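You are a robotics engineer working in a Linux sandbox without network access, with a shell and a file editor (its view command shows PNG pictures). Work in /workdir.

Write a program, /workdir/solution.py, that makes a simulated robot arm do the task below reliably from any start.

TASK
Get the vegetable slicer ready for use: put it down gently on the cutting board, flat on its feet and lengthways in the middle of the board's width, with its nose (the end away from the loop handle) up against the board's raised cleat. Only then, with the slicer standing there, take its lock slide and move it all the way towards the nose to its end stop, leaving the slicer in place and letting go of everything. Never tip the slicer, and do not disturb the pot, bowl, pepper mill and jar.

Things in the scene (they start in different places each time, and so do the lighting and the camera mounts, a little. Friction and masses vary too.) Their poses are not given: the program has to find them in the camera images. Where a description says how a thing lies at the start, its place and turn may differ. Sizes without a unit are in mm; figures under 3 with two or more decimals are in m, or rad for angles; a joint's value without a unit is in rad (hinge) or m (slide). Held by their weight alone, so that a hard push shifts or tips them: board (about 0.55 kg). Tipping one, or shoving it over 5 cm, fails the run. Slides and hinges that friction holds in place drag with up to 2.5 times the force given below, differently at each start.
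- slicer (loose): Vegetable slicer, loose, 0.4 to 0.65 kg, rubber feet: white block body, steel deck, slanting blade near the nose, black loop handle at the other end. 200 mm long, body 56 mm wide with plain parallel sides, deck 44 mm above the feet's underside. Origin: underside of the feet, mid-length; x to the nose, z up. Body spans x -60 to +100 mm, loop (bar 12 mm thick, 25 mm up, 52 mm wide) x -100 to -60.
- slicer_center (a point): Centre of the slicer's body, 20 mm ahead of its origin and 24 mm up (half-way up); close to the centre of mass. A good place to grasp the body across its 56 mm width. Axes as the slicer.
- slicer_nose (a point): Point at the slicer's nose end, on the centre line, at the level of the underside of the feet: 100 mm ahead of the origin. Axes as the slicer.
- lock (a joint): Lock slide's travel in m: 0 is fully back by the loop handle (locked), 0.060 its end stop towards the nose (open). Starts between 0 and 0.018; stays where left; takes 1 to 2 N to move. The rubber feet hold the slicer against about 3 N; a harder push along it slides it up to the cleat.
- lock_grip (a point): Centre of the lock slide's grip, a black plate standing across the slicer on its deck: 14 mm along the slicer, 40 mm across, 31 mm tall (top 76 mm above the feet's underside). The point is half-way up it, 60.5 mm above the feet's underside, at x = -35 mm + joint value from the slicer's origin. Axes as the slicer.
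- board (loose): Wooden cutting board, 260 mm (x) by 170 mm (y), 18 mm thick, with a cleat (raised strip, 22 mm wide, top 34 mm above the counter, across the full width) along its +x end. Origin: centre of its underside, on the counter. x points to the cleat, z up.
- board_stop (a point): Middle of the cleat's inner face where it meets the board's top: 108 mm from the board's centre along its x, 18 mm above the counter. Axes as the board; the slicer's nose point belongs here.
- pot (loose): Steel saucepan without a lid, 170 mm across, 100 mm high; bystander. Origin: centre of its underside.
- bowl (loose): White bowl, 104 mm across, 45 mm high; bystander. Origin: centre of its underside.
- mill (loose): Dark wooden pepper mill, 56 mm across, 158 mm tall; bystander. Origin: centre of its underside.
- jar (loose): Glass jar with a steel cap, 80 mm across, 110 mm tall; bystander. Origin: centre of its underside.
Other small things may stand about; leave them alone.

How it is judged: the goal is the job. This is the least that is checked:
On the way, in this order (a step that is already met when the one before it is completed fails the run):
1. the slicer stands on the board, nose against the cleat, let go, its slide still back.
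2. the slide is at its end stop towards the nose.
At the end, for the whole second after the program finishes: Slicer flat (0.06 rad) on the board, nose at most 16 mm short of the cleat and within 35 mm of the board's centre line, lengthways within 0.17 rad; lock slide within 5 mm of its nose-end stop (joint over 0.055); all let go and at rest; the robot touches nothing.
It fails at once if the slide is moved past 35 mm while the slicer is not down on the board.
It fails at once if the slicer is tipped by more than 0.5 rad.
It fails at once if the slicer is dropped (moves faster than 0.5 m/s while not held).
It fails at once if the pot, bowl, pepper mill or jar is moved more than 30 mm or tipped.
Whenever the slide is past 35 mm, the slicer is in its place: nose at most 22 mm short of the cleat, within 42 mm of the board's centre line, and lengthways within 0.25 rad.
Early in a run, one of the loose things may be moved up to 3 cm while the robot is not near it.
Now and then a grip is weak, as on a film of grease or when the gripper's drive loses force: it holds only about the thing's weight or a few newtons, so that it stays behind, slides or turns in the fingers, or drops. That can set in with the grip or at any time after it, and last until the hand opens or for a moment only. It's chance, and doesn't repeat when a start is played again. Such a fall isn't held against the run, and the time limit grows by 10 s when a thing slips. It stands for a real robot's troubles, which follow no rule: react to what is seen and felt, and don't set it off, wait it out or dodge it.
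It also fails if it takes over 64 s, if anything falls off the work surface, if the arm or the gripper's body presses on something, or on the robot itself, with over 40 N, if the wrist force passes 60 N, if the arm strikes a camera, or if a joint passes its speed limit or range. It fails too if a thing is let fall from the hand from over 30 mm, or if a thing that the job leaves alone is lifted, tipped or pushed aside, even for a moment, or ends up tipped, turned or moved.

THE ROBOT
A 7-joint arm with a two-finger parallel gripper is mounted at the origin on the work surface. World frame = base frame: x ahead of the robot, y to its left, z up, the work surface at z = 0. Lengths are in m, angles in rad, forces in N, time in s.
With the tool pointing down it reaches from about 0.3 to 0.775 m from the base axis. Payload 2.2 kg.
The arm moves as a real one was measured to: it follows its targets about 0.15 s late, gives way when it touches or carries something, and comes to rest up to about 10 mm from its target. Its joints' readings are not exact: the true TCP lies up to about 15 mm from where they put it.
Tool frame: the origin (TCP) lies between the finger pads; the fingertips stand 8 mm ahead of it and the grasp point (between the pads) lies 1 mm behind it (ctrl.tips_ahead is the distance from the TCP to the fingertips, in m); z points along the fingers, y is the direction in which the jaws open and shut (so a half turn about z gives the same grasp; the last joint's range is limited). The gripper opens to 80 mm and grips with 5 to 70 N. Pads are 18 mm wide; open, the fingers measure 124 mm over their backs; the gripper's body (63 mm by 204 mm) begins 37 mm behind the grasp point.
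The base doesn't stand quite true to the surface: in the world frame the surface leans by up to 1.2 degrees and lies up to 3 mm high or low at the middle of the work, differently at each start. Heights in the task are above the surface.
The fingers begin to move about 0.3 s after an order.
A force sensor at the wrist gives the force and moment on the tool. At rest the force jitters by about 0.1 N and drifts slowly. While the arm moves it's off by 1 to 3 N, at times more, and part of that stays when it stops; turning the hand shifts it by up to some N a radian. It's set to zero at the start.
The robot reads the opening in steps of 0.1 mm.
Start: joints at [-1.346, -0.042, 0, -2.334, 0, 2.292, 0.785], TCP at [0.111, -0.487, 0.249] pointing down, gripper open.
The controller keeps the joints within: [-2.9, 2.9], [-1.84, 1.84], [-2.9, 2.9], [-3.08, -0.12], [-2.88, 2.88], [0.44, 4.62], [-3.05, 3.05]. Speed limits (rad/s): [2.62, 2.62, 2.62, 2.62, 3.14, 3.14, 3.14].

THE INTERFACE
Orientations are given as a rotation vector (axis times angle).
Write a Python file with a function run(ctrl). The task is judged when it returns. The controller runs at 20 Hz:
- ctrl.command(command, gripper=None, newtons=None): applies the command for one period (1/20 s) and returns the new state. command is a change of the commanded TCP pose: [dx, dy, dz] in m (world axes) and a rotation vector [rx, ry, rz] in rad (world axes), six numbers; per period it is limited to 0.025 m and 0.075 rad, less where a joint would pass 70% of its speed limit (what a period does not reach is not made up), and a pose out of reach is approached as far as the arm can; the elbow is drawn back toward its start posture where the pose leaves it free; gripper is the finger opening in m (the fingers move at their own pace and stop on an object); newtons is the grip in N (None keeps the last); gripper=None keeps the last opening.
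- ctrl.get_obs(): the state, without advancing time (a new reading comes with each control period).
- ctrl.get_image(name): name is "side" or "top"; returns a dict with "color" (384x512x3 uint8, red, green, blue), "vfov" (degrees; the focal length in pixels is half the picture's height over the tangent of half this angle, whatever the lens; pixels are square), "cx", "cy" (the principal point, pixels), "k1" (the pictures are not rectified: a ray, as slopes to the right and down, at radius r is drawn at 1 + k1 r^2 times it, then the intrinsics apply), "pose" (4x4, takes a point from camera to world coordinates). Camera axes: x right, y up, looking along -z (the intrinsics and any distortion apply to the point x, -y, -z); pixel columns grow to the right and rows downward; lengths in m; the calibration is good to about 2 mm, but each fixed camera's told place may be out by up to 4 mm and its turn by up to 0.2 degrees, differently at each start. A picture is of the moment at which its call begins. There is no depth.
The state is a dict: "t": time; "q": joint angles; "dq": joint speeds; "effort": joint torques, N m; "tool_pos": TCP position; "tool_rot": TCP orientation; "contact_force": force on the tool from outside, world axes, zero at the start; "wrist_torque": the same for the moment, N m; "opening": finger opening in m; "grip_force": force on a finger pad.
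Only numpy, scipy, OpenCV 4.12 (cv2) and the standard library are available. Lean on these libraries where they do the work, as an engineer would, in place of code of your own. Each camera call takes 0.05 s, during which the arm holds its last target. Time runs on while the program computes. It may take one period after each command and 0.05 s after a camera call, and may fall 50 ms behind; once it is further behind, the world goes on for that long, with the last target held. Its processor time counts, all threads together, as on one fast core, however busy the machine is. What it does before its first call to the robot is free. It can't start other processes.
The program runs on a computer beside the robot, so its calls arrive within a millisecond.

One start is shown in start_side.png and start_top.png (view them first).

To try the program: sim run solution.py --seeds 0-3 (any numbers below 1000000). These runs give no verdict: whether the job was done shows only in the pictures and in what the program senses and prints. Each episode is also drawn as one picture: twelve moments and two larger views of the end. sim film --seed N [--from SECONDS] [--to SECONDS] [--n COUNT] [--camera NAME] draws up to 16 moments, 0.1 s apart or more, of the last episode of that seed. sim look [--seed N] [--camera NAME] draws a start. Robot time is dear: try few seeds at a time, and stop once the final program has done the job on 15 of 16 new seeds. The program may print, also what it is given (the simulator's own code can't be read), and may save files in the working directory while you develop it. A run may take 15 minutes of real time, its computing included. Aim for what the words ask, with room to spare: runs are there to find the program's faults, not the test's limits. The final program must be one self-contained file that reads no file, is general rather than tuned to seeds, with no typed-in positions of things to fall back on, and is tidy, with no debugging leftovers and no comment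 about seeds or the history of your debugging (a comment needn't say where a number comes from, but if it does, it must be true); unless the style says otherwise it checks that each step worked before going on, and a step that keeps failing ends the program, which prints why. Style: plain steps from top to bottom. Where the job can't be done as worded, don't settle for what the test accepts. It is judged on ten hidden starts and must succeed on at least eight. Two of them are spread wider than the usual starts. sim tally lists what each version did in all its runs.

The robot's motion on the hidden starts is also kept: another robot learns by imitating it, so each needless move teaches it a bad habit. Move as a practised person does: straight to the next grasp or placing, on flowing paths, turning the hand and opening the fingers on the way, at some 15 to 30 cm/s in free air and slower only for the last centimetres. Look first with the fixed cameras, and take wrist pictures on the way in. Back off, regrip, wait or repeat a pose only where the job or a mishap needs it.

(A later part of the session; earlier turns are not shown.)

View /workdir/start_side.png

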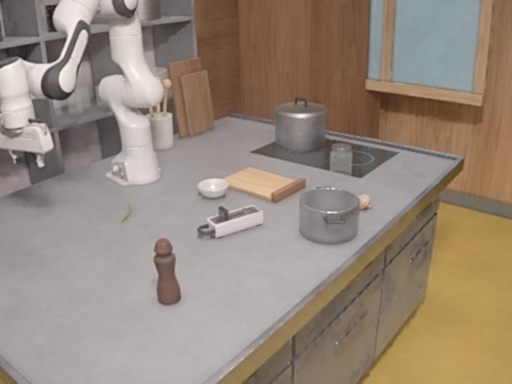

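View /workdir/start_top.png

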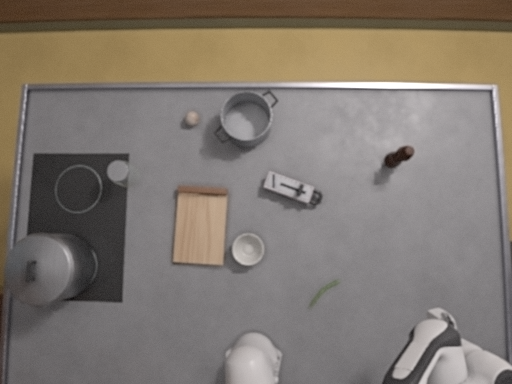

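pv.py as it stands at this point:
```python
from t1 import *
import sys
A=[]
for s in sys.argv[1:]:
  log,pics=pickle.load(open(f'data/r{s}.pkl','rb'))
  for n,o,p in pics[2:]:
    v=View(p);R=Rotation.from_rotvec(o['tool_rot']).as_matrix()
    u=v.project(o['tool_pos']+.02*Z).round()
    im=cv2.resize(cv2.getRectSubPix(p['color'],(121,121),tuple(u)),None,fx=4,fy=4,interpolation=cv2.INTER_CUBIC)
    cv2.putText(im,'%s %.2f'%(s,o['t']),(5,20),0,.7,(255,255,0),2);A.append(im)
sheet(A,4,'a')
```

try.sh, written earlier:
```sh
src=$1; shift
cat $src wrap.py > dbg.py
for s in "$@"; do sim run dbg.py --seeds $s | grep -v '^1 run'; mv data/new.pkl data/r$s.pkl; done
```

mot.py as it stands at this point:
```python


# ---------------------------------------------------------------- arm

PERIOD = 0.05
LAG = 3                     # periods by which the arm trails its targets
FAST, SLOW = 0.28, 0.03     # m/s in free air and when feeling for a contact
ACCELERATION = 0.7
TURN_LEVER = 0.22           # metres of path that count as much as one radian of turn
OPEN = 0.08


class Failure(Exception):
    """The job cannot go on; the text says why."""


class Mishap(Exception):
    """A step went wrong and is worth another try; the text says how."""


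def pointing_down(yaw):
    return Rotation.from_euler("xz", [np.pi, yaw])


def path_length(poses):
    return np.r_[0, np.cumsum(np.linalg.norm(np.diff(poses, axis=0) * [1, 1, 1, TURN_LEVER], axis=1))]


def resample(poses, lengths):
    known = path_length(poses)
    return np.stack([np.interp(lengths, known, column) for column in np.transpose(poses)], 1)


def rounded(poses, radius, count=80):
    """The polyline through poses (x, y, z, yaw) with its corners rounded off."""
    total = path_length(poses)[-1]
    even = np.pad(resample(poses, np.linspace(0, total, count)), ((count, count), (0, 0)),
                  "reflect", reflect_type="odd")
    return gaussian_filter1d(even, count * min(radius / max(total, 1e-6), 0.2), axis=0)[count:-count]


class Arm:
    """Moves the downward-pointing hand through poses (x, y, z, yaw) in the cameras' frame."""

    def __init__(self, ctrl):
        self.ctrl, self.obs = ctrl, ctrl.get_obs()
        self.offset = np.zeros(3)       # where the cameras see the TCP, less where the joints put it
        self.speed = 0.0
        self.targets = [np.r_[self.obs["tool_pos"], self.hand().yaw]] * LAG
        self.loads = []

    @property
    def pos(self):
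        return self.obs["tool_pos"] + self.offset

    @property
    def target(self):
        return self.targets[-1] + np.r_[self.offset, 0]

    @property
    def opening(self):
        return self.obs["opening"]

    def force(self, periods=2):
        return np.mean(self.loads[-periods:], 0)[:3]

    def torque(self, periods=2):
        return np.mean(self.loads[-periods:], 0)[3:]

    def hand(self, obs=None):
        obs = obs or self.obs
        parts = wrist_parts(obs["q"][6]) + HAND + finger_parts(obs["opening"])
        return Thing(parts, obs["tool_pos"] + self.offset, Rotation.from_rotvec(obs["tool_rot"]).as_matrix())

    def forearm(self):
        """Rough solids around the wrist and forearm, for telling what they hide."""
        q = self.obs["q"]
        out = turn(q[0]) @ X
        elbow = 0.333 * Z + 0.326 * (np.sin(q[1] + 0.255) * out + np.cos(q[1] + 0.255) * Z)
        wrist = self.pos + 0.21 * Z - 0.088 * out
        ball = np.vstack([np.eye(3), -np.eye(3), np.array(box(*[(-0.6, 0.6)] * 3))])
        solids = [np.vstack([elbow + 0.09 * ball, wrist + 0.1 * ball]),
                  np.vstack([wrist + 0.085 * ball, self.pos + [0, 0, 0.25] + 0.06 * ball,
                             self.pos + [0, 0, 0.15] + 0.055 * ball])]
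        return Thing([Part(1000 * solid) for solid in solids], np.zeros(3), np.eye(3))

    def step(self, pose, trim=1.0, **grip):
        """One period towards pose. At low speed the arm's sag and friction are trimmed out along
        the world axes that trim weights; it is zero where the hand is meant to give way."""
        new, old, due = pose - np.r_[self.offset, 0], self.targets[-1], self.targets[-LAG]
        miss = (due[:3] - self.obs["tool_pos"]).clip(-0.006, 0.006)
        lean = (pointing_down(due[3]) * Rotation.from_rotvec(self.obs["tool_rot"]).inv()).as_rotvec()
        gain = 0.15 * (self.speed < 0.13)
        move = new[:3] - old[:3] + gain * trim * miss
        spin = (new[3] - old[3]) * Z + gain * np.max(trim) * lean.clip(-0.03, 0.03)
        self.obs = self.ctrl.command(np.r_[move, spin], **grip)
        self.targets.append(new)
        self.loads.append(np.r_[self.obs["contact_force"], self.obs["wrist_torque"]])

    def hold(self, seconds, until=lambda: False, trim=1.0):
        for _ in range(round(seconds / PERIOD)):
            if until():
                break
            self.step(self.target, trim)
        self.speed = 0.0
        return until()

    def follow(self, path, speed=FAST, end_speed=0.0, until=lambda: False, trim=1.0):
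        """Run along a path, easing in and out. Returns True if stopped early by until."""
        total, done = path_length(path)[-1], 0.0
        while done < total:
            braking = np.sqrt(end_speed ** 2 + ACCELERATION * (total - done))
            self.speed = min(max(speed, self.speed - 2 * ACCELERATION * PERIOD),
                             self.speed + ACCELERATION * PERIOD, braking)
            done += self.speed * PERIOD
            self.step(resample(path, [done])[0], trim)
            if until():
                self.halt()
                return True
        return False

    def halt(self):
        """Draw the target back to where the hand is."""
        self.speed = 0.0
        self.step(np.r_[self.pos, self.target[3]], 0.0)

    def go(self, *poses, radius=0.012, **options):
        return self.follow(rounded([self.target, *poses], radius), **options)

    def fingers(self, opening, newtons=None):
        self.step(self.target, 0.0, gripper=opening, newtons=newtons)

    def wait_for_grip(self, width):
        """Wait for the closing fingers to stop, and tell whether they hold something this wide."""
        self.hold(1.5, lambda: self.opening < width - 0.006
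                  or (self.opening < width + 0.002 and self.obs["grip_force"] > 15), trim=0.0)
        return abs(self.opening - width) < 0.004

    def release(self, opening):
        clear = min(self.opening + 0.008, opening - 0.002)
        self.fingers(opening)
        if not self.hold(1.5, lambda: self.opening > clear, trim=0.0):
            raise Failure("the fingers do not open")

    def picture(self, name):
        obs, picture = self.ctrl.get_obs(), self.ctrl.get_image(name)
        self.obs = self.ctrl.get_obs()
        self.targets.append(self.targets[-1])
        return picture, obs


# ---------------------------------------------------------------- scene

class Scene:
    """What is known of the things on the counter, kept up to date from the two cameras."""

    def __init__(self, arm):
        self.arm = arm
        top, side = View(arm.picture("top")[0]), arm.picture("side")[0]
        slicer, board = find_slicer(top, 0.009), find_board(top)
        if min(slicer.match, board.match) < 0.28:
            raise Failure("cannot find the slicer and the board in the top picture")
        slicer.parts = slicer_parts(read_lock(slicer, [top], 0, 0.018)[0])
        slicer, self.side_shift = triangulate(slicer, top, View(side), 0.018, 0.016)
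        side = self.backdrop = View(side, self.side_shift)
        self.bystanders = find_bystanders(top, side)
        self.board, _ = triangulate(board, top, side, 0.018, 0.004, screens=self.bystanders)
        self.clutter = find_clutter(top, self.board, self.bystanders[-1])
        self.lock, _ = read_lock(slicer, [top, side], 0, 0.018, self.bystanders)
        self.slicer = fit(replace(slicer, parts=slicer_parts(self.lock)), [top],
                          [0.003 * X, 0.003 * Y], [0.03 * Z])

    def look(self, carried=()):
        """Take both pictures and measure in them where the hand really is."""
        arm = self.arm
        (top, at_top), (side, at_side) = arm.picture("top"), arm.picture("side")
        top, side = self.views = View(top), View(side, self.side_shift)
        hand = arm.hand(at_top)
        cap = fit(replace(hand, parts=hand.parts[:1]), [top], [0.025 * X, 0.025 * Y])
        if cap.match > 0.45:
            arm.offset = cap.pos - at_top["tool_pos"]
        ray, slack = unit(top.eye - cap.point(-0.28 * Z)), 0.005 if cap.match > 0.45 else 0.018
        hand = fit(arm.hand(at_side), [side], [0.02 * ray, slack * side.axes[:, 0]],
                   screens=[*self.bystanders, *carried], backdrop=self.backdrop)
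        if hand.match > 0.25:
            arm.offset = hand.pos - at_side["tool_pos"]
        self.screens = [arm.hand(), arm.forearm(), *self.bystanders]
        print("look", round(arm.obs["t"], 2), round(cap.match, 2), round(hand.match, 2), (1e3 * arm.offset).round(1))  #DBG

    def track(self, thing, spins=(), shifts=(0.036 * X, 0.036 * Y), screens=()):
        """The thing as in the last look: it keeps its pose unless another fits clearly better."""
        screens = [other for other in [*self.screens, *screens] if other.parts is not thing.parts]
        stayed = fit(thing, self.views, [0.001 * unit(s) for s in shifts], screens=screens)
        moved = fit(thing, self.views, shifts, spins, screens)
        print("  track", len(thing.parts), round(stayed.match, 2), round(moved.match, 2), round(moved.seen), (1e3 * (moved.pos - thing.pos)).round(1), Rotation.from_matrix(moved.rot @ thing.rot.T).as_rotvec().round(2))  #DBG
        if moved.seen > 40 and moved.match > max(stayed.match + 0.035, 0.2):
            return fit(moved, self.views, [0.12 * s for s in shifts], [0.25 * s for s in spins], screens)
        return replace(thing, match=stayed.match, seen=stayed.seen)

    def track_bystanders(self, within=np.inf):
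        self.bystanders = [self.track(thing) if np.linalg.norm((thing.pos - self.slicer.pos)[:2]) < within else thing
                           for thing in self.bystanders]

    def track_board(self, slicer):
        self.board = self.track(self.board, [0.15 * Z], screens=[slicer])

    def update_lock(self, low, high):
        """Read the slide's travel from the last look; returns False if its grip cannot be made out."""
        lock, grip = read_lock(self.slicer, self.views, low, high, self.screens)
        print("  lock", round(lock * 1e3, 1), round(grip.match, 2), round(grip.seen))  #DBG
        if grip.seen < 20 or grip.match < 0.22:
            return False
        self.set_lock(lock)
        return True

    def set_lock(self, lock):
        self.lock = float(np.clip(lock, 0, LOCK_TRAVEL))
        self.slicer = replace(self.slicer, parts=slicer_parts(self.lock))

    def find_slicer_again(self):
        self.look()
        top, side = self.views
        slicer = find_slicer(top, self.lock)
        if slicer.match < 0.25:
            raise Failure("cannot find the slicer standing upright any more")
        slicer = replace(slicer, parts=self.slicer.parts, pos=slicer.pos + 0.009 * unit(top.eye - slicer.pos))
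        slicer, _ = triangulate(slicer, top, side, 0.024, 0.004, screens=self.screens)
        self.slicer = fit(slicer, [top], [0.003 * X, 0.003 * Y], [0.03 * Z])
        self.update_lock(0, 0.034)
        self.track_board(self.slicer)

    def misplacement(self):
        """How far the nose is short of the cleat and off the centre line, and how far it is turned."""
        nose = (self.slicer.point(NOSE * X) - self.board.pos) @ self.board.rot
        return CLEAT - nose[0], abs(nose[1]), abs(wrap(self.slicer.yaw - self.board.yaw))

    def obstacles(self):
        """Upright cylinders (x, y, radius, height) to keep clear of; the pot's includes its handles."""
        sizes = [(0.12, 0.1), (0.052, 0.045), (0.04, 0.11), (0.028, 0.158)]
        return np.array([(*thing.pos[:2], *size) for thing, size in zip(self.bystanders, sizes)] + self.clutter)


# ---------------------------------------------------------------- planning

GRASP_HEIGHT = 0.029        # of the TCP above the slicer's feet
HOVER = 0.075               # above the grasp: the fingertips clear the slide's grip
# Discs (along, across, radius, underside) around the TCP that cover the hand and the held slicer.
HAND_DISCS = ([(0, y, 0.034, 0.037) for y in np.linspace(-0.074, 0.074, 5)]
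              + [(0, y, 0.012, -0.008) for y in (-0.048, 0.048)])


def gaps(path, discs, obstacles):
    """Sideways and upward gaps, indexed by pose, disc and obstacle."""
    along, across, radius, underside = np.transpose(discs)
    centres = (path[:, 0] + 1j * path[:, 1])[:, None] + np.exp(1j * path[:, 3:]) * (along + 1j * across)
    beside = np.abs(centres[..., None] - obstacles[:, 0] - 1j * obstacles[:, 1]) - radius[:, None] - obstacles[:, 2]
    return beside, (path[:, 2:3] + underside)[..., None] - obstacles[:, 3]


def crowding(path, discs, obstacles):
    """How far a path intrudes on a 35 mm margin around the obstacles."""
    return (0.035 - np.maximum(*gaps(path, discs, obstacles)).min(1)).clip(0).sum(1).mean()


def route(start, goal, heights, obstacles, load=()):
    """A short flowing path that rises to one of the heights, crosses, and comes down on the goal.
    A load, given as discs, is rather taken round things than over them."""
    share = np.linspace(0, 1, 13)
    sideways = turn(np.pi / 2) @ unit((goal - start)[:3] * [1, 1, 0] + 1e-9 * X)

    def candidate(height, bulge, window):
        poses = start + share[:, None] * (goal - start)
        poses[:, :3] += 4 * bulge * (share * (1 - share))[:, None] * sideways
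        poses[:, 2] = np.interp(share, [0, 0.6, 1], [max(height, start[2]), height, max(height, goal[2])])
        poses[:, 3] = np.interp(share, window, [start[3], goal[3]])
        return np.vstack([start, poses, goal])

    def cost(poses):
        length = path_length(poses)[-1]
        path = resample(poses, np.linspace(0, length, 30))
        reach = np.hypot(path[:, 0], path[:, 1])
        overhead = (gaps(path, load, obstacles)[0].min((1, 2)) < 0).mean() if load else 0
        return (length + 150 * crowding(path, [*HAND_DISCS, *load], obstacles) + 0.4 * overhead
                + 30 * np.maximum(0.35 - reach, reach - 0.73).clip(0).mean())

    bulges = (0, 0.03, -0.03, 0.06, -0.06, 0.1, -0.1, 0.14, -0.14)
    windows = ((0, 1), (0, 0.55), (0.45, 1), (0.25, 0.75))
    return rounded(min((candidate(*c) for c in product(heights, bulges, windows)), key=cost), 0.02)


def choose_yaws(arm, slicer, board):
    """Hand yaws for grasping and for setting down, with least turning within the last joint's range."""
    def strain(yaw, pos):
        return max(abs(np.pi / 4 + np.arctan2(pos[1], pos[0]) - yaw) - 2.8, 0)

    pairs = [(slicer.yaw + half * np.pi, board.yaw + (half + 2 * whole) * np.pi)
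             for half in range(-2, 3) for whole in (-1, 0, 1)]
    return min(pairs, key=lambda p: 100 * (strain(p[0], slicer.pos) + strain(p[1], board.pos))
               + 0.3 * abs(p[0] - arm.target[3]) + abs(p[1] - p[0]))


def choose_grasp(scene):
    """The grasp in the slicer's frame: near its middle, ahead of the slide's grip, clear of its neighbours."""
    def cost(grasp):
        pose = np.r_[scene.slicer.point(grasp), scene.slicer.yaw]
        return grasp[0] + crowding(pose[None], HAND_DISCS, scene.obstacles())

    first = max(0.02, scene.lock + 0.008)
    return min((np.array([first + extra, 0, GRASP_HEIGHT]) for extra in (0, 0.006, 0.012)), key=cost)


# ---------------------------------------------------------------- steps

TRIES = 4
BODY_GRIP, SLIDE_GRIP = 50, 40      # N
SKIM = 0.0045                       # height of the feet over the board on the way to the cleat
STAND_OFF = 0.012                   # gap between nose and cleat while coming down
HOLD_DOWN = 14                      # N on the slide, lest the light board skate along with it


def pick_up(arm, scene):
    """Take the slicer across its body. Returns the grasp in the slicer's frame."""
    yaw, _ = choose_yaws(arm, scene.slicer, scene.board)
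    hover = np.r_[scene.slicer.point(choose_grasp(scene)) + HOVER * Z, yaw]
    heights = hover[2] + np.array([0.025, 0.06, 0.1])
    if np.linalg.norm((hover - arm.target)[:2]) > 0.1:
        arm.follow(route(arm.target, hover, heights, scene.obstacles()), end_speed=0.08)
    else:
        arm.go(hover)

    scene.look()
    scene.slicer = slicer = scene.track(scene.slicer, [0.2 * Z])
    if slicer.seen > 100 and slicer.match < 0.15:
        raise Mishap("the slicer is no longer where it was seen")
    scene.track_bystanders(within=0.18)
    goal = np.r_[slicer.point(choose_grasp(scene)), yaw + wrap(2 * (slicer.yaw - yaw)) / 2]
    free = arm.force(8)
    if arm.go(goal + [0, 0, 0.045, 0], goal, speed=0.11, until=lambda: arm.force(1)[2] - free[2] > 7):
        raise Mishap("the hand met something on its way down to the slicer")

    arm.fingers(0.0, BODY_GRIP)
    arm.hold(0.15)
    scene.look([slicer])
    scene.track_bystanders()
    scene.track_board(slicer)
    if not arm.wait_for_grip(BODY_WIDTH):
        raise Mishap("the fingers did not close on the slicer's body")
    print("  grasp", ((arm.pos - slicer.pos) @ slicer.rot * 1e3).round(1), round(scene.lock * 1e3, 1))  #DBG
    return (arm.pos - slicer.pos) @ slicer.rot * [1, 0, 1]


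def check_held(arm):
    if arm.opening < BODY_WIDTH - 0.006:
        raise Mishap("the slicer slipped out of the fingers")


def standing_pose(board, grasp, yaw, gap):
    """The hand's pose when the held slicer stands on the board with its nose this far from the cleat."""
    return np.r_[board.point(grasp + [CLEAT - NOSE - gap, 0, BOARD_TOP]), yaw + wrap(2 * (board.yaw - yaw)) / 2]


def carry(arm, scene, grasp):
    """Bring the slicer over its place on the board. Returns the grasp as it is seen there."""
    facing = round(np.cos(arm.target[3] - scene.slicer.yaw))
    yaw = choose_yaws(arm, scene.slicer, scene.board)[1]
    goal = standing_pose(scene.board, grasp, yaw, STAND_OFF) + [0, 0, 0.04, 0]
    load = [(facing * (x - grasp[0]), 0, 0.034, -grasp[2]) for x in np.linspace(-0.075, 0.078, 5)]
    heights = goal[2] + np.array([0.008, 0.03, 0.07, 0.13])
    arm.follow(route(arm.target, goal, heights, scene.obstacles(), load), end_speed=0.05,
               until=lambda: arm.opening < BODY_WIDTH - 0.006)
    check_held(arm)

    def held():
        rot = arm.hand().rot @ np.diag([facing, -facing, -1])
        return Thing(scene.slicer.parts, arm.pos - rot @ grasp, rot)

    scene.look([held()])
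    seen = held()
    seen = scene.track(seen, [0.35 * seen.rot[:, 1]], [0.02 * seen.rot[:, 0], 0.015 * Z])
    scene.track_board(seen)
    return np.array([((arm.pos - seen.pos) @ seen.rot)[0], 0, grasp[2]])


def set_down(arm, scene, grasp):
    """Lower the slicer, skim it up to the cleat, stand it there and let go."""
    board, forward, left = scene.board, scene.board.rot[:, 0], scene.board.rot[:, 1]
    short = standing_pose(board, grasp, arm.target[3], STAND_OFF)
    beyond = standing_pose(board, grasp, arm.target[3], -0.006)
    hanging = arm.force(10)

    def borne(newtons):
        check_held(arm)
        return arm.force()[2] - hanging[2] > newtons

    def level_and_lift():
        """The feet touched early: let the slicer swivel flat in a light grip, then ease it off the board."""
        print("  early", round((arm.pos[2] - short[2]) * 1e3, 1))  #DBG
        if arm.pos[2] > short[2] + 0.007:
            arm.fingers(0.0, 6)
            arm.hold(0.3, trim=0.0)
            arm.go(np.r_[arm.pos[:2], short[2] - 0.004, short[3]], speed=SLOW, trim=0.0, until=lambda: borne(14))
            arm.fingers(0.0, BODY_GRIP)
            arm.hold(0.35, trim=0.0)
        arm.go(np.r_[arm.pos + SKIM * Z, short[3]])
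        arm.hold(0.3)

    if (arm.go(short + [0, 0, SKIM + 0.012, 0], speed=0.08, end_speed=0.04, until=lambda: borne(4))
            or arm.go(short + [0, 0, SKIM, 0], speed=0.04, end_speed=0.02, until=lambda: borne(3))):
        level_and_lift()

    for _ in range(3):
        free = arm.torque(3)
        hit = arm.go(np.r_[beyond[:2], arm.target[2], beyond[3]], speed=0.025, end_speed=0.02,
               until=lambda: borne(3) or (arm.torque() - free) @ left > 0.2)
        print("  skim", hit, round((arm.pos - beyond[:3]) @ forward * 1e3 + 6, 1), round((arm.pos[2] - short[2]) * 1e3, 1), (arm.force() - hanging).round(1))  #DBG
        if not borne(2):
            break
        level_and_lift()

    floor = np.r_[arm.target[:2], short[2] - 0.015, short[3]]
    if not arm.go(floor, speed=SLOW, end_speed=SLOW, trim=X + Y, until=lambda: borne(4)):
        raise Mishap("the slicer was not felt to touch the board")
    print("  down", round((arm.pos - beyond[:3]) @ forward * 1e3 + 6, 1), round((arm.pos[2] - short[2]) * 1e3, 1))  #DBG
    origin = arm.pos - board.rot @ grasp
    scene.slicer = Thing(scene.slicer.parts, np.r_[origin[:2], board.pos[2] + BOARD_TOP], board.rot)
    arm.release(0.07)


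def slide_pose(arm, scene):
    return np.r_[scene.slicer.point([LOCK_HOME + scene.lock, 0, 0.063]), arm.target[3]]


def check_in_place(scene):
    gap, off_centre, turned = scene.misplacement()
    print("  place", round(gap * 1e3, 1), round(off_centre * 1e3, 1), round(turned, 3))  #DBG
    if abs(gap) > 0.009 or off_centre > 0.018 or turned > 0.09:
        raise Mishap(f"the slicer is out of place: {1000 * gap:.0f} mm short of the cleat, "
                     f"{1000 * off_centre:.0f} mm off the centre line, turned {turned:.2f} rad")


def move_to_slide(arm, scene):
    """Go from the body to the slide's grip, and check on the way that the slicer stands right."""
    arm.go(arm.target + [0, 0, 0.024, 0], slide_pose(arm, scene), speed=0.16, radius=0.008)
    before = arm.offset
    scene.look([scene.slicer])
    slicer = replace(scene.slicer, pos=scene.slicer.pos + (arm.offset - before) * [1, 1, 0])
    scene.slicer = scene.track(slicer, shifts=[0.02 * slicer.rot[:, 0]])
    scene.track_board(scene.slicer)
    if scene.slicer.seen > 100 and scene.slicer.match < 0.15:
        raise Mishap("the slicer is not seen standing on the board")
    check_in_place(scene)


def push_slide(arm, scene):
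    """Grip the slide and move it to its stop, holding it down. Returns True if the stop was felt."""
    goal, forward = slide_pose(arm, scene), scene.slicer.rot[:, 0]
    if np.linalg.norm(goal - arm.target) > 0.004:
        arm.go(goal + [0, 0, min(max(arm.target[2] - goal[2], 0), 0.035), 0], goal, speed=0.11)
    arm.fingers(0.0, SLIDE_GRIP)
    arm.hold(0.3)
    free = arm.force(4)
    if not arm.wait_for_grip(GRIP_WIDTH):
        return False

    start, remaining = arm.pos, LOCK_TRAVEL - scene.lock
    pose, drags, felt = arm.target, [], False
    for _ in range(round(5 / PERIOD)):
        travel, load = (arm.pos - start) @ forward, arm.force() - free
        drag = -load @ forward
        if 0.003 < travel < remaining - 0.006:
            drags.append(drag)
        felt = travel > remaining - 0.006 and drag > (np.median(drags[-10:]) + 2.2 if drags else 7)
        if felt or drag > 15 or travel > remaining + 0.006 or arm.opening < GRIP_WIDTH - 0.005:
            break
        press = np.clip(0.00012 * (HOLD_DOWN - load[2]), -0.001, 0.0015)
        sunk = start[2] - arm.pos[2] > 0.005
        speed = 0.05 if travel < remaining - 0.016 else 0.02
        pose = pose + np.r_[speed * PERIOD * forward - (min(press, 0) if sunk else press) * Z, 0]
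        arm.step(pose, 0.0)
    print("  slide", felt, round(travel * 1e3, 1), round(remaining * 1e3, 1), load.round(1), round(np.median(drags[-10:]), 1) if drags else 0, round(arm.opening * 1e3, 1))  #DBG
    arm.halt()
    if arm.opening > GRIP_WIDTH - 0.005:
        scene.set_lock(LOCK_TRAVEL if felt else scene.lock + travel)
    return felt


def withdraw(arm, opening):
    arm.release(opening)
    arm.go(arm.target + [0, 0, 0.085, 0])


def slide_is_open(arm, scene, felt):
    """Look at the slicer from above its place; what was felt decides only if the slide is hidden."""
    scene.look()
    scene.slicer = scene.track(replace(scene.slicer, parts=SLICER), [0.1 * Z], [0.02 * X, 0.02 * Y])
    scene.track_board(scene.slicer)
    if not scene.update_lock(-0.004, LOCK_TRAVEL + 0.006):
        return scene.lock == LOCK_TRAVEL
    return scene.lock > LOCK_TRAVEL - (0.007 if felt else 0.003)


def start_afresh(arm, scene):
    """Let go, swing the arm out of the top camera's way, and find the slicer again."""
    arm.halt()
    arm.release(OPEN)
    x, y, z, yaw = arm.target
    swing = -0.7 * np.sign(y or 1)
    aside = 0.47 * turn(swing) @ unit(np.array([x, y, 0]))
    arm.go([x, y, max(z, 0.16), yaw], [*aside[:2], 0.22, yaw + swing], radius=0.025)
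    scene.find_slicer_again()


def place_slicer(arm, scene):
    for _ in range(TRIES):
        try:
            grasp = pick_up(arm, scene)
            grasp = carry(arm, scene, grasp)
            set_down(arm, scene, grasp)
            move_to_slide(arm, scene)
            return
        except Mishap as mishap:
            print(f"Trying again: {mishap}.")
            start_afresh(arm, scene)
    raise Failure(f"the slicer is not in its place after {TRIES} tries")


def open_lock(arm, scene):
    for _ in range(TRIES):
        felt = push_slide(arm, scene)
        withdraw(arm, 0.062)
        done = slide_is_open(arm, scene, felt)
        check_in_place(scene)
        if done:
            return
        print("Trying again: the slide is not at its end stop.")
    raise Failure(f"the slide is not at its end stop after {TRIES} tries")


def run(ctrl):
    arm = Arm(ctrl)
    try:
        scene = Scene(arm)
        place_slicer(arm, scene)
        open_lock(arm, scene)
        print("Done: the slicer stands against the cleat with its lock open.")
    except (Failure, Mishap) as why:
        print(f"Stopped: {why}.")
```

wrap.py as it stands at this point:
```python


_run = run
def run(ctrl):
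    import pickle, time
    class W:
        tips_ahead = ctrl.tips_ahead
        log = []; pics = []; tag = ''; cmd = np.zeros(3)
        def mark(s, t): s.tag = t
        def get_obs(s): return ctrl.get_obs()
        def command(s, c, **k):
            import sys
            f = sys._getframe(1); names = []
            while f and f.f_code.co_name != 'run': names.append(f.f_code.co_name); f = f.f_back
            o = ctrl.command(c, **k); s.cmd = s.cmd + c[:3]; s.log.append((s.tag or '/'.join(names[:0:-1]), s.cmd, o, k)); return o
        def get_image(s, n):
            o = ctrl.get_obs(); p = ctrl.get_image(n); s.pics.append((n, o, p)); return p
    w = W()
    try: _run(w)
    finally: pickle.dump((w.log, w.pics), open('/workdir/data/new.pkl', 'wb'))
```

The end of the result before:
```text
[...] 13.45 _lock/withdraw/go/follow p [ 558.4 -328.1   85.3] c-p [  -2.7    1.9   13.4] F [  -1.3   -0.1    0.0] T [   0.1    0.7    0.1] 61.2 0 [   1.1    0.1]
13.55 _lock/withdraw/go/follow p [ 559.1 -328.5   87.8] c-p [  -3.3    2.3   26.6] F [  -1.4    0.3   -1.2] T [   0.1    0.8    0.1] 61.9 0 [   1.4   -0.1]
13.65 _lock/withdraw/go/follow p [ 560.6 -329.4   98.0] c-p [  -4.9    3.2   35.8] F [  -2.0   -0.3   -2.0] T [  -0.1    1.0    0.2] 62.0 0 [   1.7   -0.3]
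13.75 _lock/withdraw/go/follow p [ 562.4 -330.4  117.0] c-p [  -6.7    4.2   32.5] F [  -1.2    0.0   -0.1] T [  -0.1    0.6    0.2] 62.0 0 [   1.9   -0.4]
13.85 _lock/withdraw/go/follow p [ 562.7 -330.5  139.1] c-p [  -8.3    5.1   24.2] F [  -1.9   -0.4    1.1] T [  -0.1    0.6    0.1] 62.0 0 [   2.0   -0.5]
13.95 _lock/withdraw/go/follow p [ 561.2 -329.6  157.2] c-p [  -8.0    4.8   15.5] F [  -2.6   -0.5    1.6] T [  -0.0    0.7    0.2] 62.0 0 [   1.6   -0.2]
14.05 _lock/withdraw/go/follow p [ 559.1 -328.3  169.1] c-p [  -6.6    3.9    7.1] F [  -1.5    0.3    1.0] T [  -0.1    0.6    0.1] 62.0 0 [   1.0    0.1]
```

```bash
cd /workdir; python3 pv.py 0
```

View /workdir/pics/a.png

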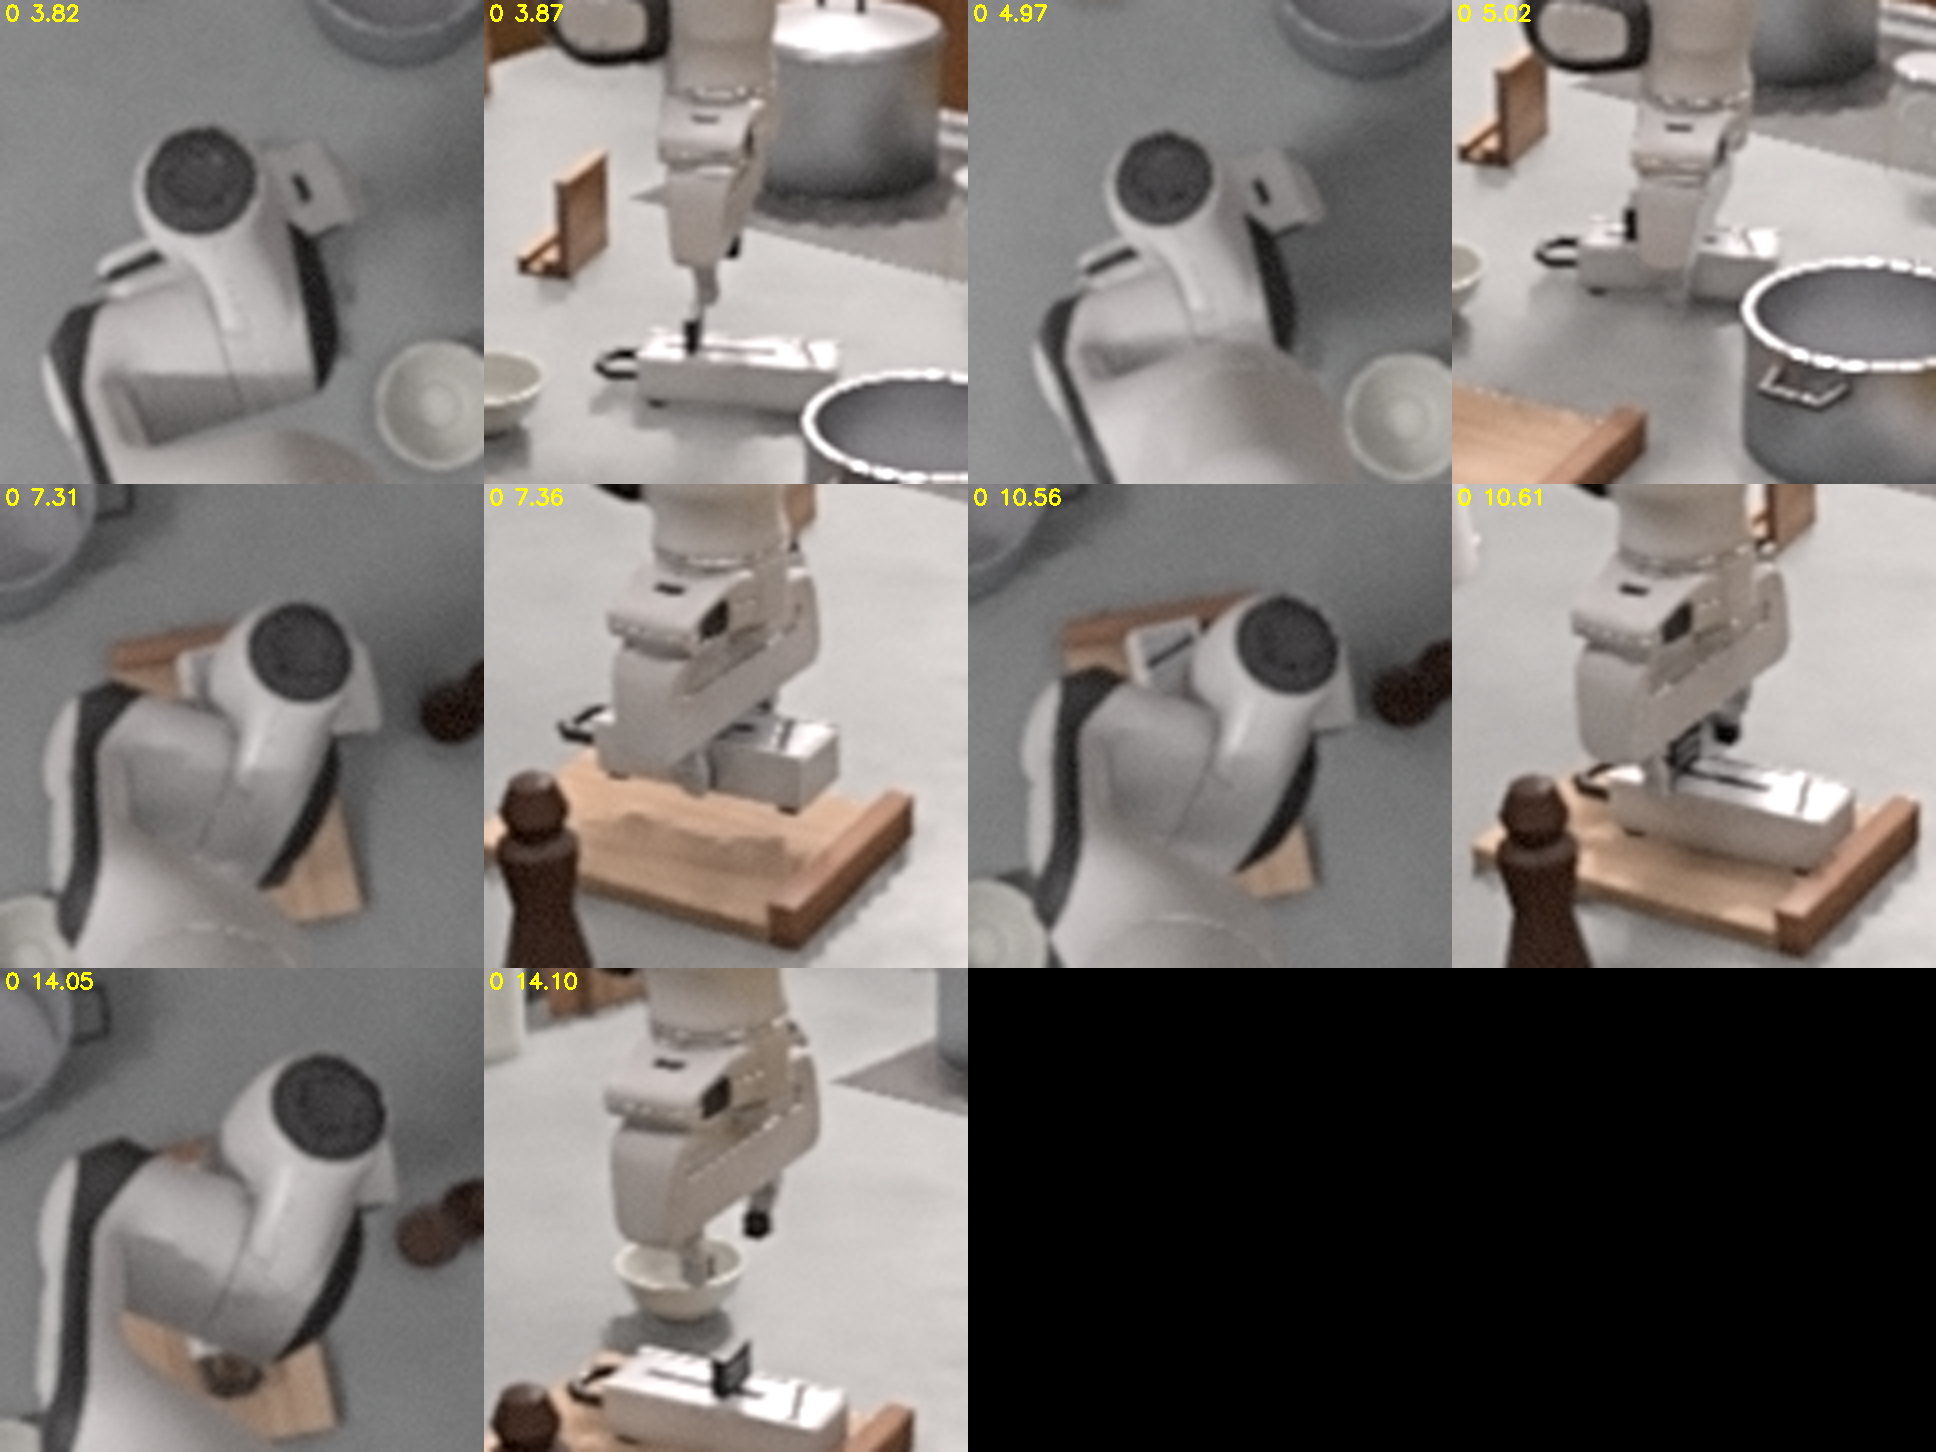

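```bash
cd /workdir; python3 - <<'E'
m=open('mot.py').read()
m=m.replace("LAG = 3                     # periods by which the arm trails its targets","LAG = 4                     # the hand is due at the target of this many periods ago")
m=m.replace('''        miss = (due[:3] - self.obs["tool_pos"]).clip(-0.006, 0.006)
''','''        miss, heading = due[:3] - self.obs["tool_pos"], (new - self.targets[-2 * LAG])[:3]
        if np.linalg.norm(heading) > 0.02:      # along a brisk move, a miss is only lateness
            miss -= (miss @ unit(heading)) * unit(heading)
''').replace("gain * trim * miss\n","gain * trim * miss.clip(-0.006, 0.006)\n").replace("self.hand().yaw]] * LAG","self.hand().yaw]] * 2 * LAG")
m=m.replace('''            if until():
                self.halt()
                return True
''','''            if until():
                return True
''')
m=m.replace('''    def halt(self):
        """Draw the target back to where the hand is."""
        self.speed = 0.0
        self.step(np.r_[self.pos, self.target[3]], 0.0)''','''    def halt(self, back=0.0):
        """Draw the target back to where the hand is, and further by the vector back."""
        self.speed = 0.0
        self.step(np.r_[self.pos + back, self.target[3]], 0.0)''')
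m=m.replace('''        if arm.pos[2] > short[2] + 0.007:
''','''        arm.halt()
        if arm.pos[2] > short[2] + 0.007:
''').replace('''            arm.fingers(0.0, BODY_GRIP)
            arm.hold(0.35''','''            arm.halt()
            arm.fingers(0.0, BODY_GRIP)
            arm.hold(0.35''')
m=m.replace("@ left > 0.2)\n","@ left > 0.18)\n        arm.halt(-0.003 * forward)\n").replace("speed=0.025, end","speed=0.022, end")
m=m.replace("trim=X + Y, until=lambda: borne(4))","trim=0.0, until=lambda: borne(4))").replace("short[2] - 0.015","short[2] - 0.025")
m=m.replace("    arm.halt()\n    arm.release(OPEN)","    arm.halt()\n    arm.release(OPEN)")
m=m.replace("        clear = min(self.opening + 0.008, opening - 0.002)\n","        clear, self.speed = min(self.opening + 0.008, opening - 0.002), 0.0\n")
open('mot.py','w').write(m)
w=open('wrap.py').read()
w=w.replace("    finally: pickle","    finally:\n        pickle")
w+='''    t_end = ctrl.get_obs()['t']
    arm = Arm(ctrl); x, y, z, yaw = arm.target; sw = -0.7 * np.sign(y); a = 0.47 * turn(sw) @ unit(np.array([x, y, 0]))
    arm.go([*a[:2], 0.24, yaw + sw], speed=0.45)
    pt, ps = ctrl.get_image('top'), ctrl.get_image('side'); top = View(pt)
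    b = find_board(top); b0 = find_board(View(w.pics[0][2])); s = find_slicer(top, 0.06)
    s.pos = s.pos + unit(top.eye - s.pos) * 0.018; s = fit(s, [top], [0.003 * X, 0.003 * Y], [0.03 * Z])
    l, g = read_lock(s, [top], 0.0, 0.068); n = (s.point(0.1 * X) - b.pos) @ b.rot
    print('EVAL t %.1f gap %.1f lat %.1f yaw %.3f lock %.1f (%.2f %.2f) board moved %s %.3f' % (t_end, 108 - n[0] * 1e3, n[1] * 1e3, wrap(s.yaw - b.yaw), l * 1e3, s.match, g.match, ((b.pos - b0.pos) @ b.rot * 1e3).round(1)[:2], wrap(b.yaw - b0.yaw)))
    pickle.dump((w.log, w.pics, pt, ps), open('/workdir/data/new2.pkl', 'wb'))
'''
open('wrap.py','w').write(w)
t=open('try.sh').read().replace("; done","; mv data/new2.pkl data/e$s.pkl; done");open('try.sh','w').write(t)
E
cat vis.py mot.py > v2.py; bash try.sh v2.py 22 13 10 19
```

```text
seed 22: ran (17.55 s, 0.7 s of it while the program computed)
  peaks (forces smoothed over 0.04 s; joint_speed as a share of its limit): {'wrist_N': 16.39, 'joint_speed': 0.33}
  printed:
    look 2.92 0.75 0.37 [-5.9  0.8 -0.3]
      track 7 0.46 0.47 446 [-1. -1.  0.] [ 0.    0.   -0.02]
      track 2 0.57 0.57 91 [ 0.5 -1.   0. ] [0. 0. 0.]
    look 4.03 0.75 0.38 [-6.2  1.7  0. ]
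      track 2 0.49 0.49 698 [ 0.  -0.4  0. ] [0. 0. 0.]
      track 2 0.19 0.2 75 [3.  1.1 0. ] [0. 0. 0.]
      track 2 0.57 0.57 162 [ 0.8 -0.5  0. ] [0. 0. 0.]
      track 2 0.37 0.37 286 [0. 1. 0.] [0. 0. 0.]
      track 3 0.53 0.52 711 [0.  0.5 0. ] [0. 0. 0.]
      grasp [18.9  2.4 29. ] 11.2
    look 7.46 0.73 0.43 [-5.9 -1.6  1.4]
      track 7 0.19 0.35 215 [2.4 0.6 5.6] [-0.    0.01  0.  ]
      track 3 0.43 0.43 428 [0.5 0.5 0. ] [ 0.  0. -0.]
      skim True 5.1 3.1 [-1.3 -0.7  0.1]
      down 4.7 1.2
    look 10.57 0.73 0.47 [-5.7 -0.9  1.4]
      track 7 0.26 0.27 332 [-3.4 -0.9  0. ] [0. 0. 0.]
      track 3 0.41 0.41 435 [-13.5  -3.2   0. ] [ 0.  0. -0.]
      place -5.1 0.9 0.0
      slide True 49.8 48.8 [-5.6 -1.1 16.2] 2.7 39.7
    look 14.18 0.71 0.43 [-5.1 -0.8 -0.3]
      track 6 0.28 0.32 310 [-4.3  3.8  0. ] [ 0.    0.   -0.01]
      track 3 0.45 0.46 299 [4.  1.1 0. ] [0. 0. 0.]
      lock 63.5 0.35 39
      place 0.4 5.6 0.007
    Done: the slicer stands against the cleat with its lock open.
    EVAL t 14.2 gap -0.6 lat 2.0 yaw -0.025 lock 57.5 (0.48 0.40) board moved [0.9 0.4] 0.003
seed 22 drawn, picture: /workdir/pics/film_32_22.png
seed 13: ran (17.18 s, 0.83 s of it while the program computed)
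  peaks (forces smoothed over 0.04 s; joint_speed as a share of its limit): {'wrist_N': 16.03, 'joint_speed': 0.37}
  printed:
    look 3.37 0.73 0.46 [2.6 6.1 1.8]
      track 7 0.42 0.44 347 [ 2.2 -0.5  0. ] [ 0.    0.   -0.02]
      track 2 0.43 0.44 89 [0.5 1.6 0. ] [0. 0. 0.]
    look 4.53 0.74 0.39 [1.7 5.4 0.5]
      track 2 0.48 0.47 686 [-0.4 -0.4  0. ] [0. 0. 0.]
      track 2 0.5 0.5 68 [0.4 1.6 0. ] [0. 0. 0.]
      track 2 0.5 0.5 163 [0.  0.5 0. ] [0. 0. 0.]
      track 2 0.49 0.49 285 [1.1 0.  0. ] [0. 0. 0.]
      track 3 0.1 0.45 580 [ 14.5 -20.5   0. ] [ 0.  0. -0.]
      grasp [29.1 -2.6 26.2] 18.0
    look 7.08 0.72 0.5 [1.9 4.4 0.1]
      track 7 0.33 0.39 158 [-4.6  1.9  4. ] [ 0.01  0.03 -0.  ]
      track 3 0.43 0.44 213 [-1.1  0.9  0. ] [ 0.  0. -0.]
      skim True -1.2 5.3 [-2.3  1.1  0.9]
      down -3.1 1.7
    look 10.1 0.72 0.52 [ 1.8  4.2 -0.3]
      track 7 0.38 0.39 304 [ 2.8 -1.2  0. ] [0. 0. 0.]
      track 3 0.44 0.44 256 [-1.   0.9  0. ] [0. 0. 0.]
      place 3.1 1.7 0.0
      slide True 47.0 42.0 [-5.2 -0.1 14.3] 2.4 39.7
    look 13.75 0.73 0.48 [ 3.3  5.5 -1. ]
      track 6 0.18 0.25 213 [10.7 -5.   0. ] [ 0.    0.   -0.03]
      track 3 0.35 0.38 222 [ 2.6 -4.5  0. ] [0. 0. 0.]
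      lock 61.0 0.36 46
      place -8.0 5.9 0.053
    Done: the slicer stands against the cleat with its lock open.
    EVAL t 13.8 gap 2.5 lat 0.9 yaw -0.018 lock 63.7 (0.49 0.31) board moved [ 28.9 -15.6] -0.014
seed 13 drawn, picture: /workdir/pics/film_33_13.png
seed 10: ran (19.02 s, 0.82 s of it while the program computed)
  peaks (forces smoothed over 0.04 s; joint_speed as a share of its limit): {'wrist_N': 15.35, 'joint_speed': 0.24}
  printed:
    look 4.33 0.72 0.43 [-6.4 -3.5 -1.1]
      track 7 0.27 0.27 361 [-1.3 -0.1  0. ] [ 0.    0.   -0.01]
    look 5.43 0.73 0.43 [-6.8 -3.6 -0.7]
      track 2 0.5 0.5 688 [0.4 1.3 0. ] [0. 0. 0.]
      track 2 0.37 0.37 228 [0. 0. 0.] [0. 0. 0.]
      track 2 0.49 0.49 161 [-0.4  1.2  0. ] [0. 0. 0.]
      track 2 0.5 0.5 286 [ 1.  -0.6  0. ] [0. 0. 0.]
      track 3 0.13 0.42 811 [-14.8   9.4   0. ] [0. 0. 0.]
      grasp [30.8 -5.4 28.6] 17.7
    look 8.65 0.74 0.37 [-5.3  2.  -4. ]
      track 7 0.14 0.34 301 [ 2.8  0.8 10.3] [ 0.   -0.01 -0.  ]
      track 3 0.37 0.37 451 [-0.4  0.5  0. ] [ 0.  0. -0.]
      skim True 4.2 3.5 [-0.7  0.  -0.4]
      down 3.3 -0.0
    look 11.93 0.77 0.33 [-5.3  3.7 -2.5]
      track 7 0.26 0.27 449 [-1.9 -0.6  0. ] [0. 0. 0.]
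      track 3 0.37 0.37 458 [ 2.  -0.9  0. ] [0. 0. 0.]
      place -3.8 0.3 0.0
      slide True 45.5 42.3 [-5.3 -0.6 15.1] 2.5 39.7
    look 15.55 0.72 0.42 [-3.7  3.  -2.5]
      track 6 0.22 0.3 375 [-3.   8.3  0. ] [ 0.    0.   -0.01]
      track 3 0.29 0.33 424 [12.3 -7.5  0. ] [ 0.    0.   -0.14]
      lock 61.3 0.24 48
      place 11.1 40.1 0.173
    Stopped: the slicer is out of place: 11 mm short of the cleat, 40 mm off the centre line, turned 0.17 rad.
    EVAL t 15.7 gap 1.7 lat 4.7 yaw 0.003 lock 61.3 (0.50 0.39) board moved [-4.8 14.4] 0.009
seed 10 drawn, picture: /workdir/pics/film_34_10.png
seed 19: ran (19.66 s, 0.81 s of it while the program computed)
  peaks (forces smoothed over 0.04 s; joint_speed as a share of its limit): {'wrist_N': 16.11, 'joint_speed': 0.23}
  printed:
    look 3.07 0.66 0.41 [ 2.9  7.3 -3.1]
      track 7 0.46 0.47 360 [ 1.1 -0.9  0. ] [0.   0.   0.01]
      track 2 0.52 0.52 244 [0.3 0.3 0. ] [0. 0. 0.]
    look 4.17 0.63 0.37 [ 2.4  7.2 -5.3]
      track 2 0.5 0.5 686 [ 0.4 -0.4  0. ] [0. 0. 0.]
      track 2 0.61 0.61 228 [-0.4  0.   0. ] [0. 0. 0.]
      track 2 0.44 0.44 161 [-1.6  1.1  0. ] [0. 0. 0.]
      track 2 0.51 0.51 258 [0.4 1.9 0. ] [0. 0. 0.]
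      track 3 0.35 0.47 723 [-29.    1.8   0. ] [0. 0. 0.]
      grasp [21.5  3.7 26. ] 15.7
    look 8.44 0.66 0.61 [-0.1 -0.1 -3.4]
      track 7 0.31 0.39 261 [-7.  -0.1  3.1] [-0.    0.05  0.  ]
      track 3 0.41 0.43 418 [-1.5 -3.9  0. ] [0.   0.   0.04]
      skim True -10.3 6.3 [-2.2 -1.2  3.1]
      early 6.3
      skim False 2.8 14.3 [-0.8 -0.2 -0.8]
      down -4.2 2.9
    look 12.81 0.69 0.61 [ 0.2  1.8 -5.3]
      track 7 0.4 0.4 413 [-0.6 -0.   0. ] [0. 0. 0.]
      track 3 0.42 0.42 442 [ 0.5 -2.   0. ] [0.   0.   0.03]
      place 3.9 1.4 0.0
      slide True 44.8 44.3 [-5.1 -2.6 16.5] 2.4 39.7
    look 16.27 0.7 0.59 [ 0.4  3.  -5.3]
      track 6 0.36 0.37 319 [1.2 0.6 0. ] [0.   0.   0.02]
      track 3 0.43 0.44 404 [ 1.2 -3.   0. ] [0. 0. 0.]
      lock 62.5 0.31 36
      place 3.9 1.4 0.0
    Done: the slicer stands against the cleat with its lock open.
    EVAL t 16.3 gap 7.4 lat 0.9 yaw 0.001 lock 60.2 (0.51 0.34) board moved [-25.7   0.4] -0.017
seed 19 drawn, picture: /workdir/pics/film_35_19.png
```

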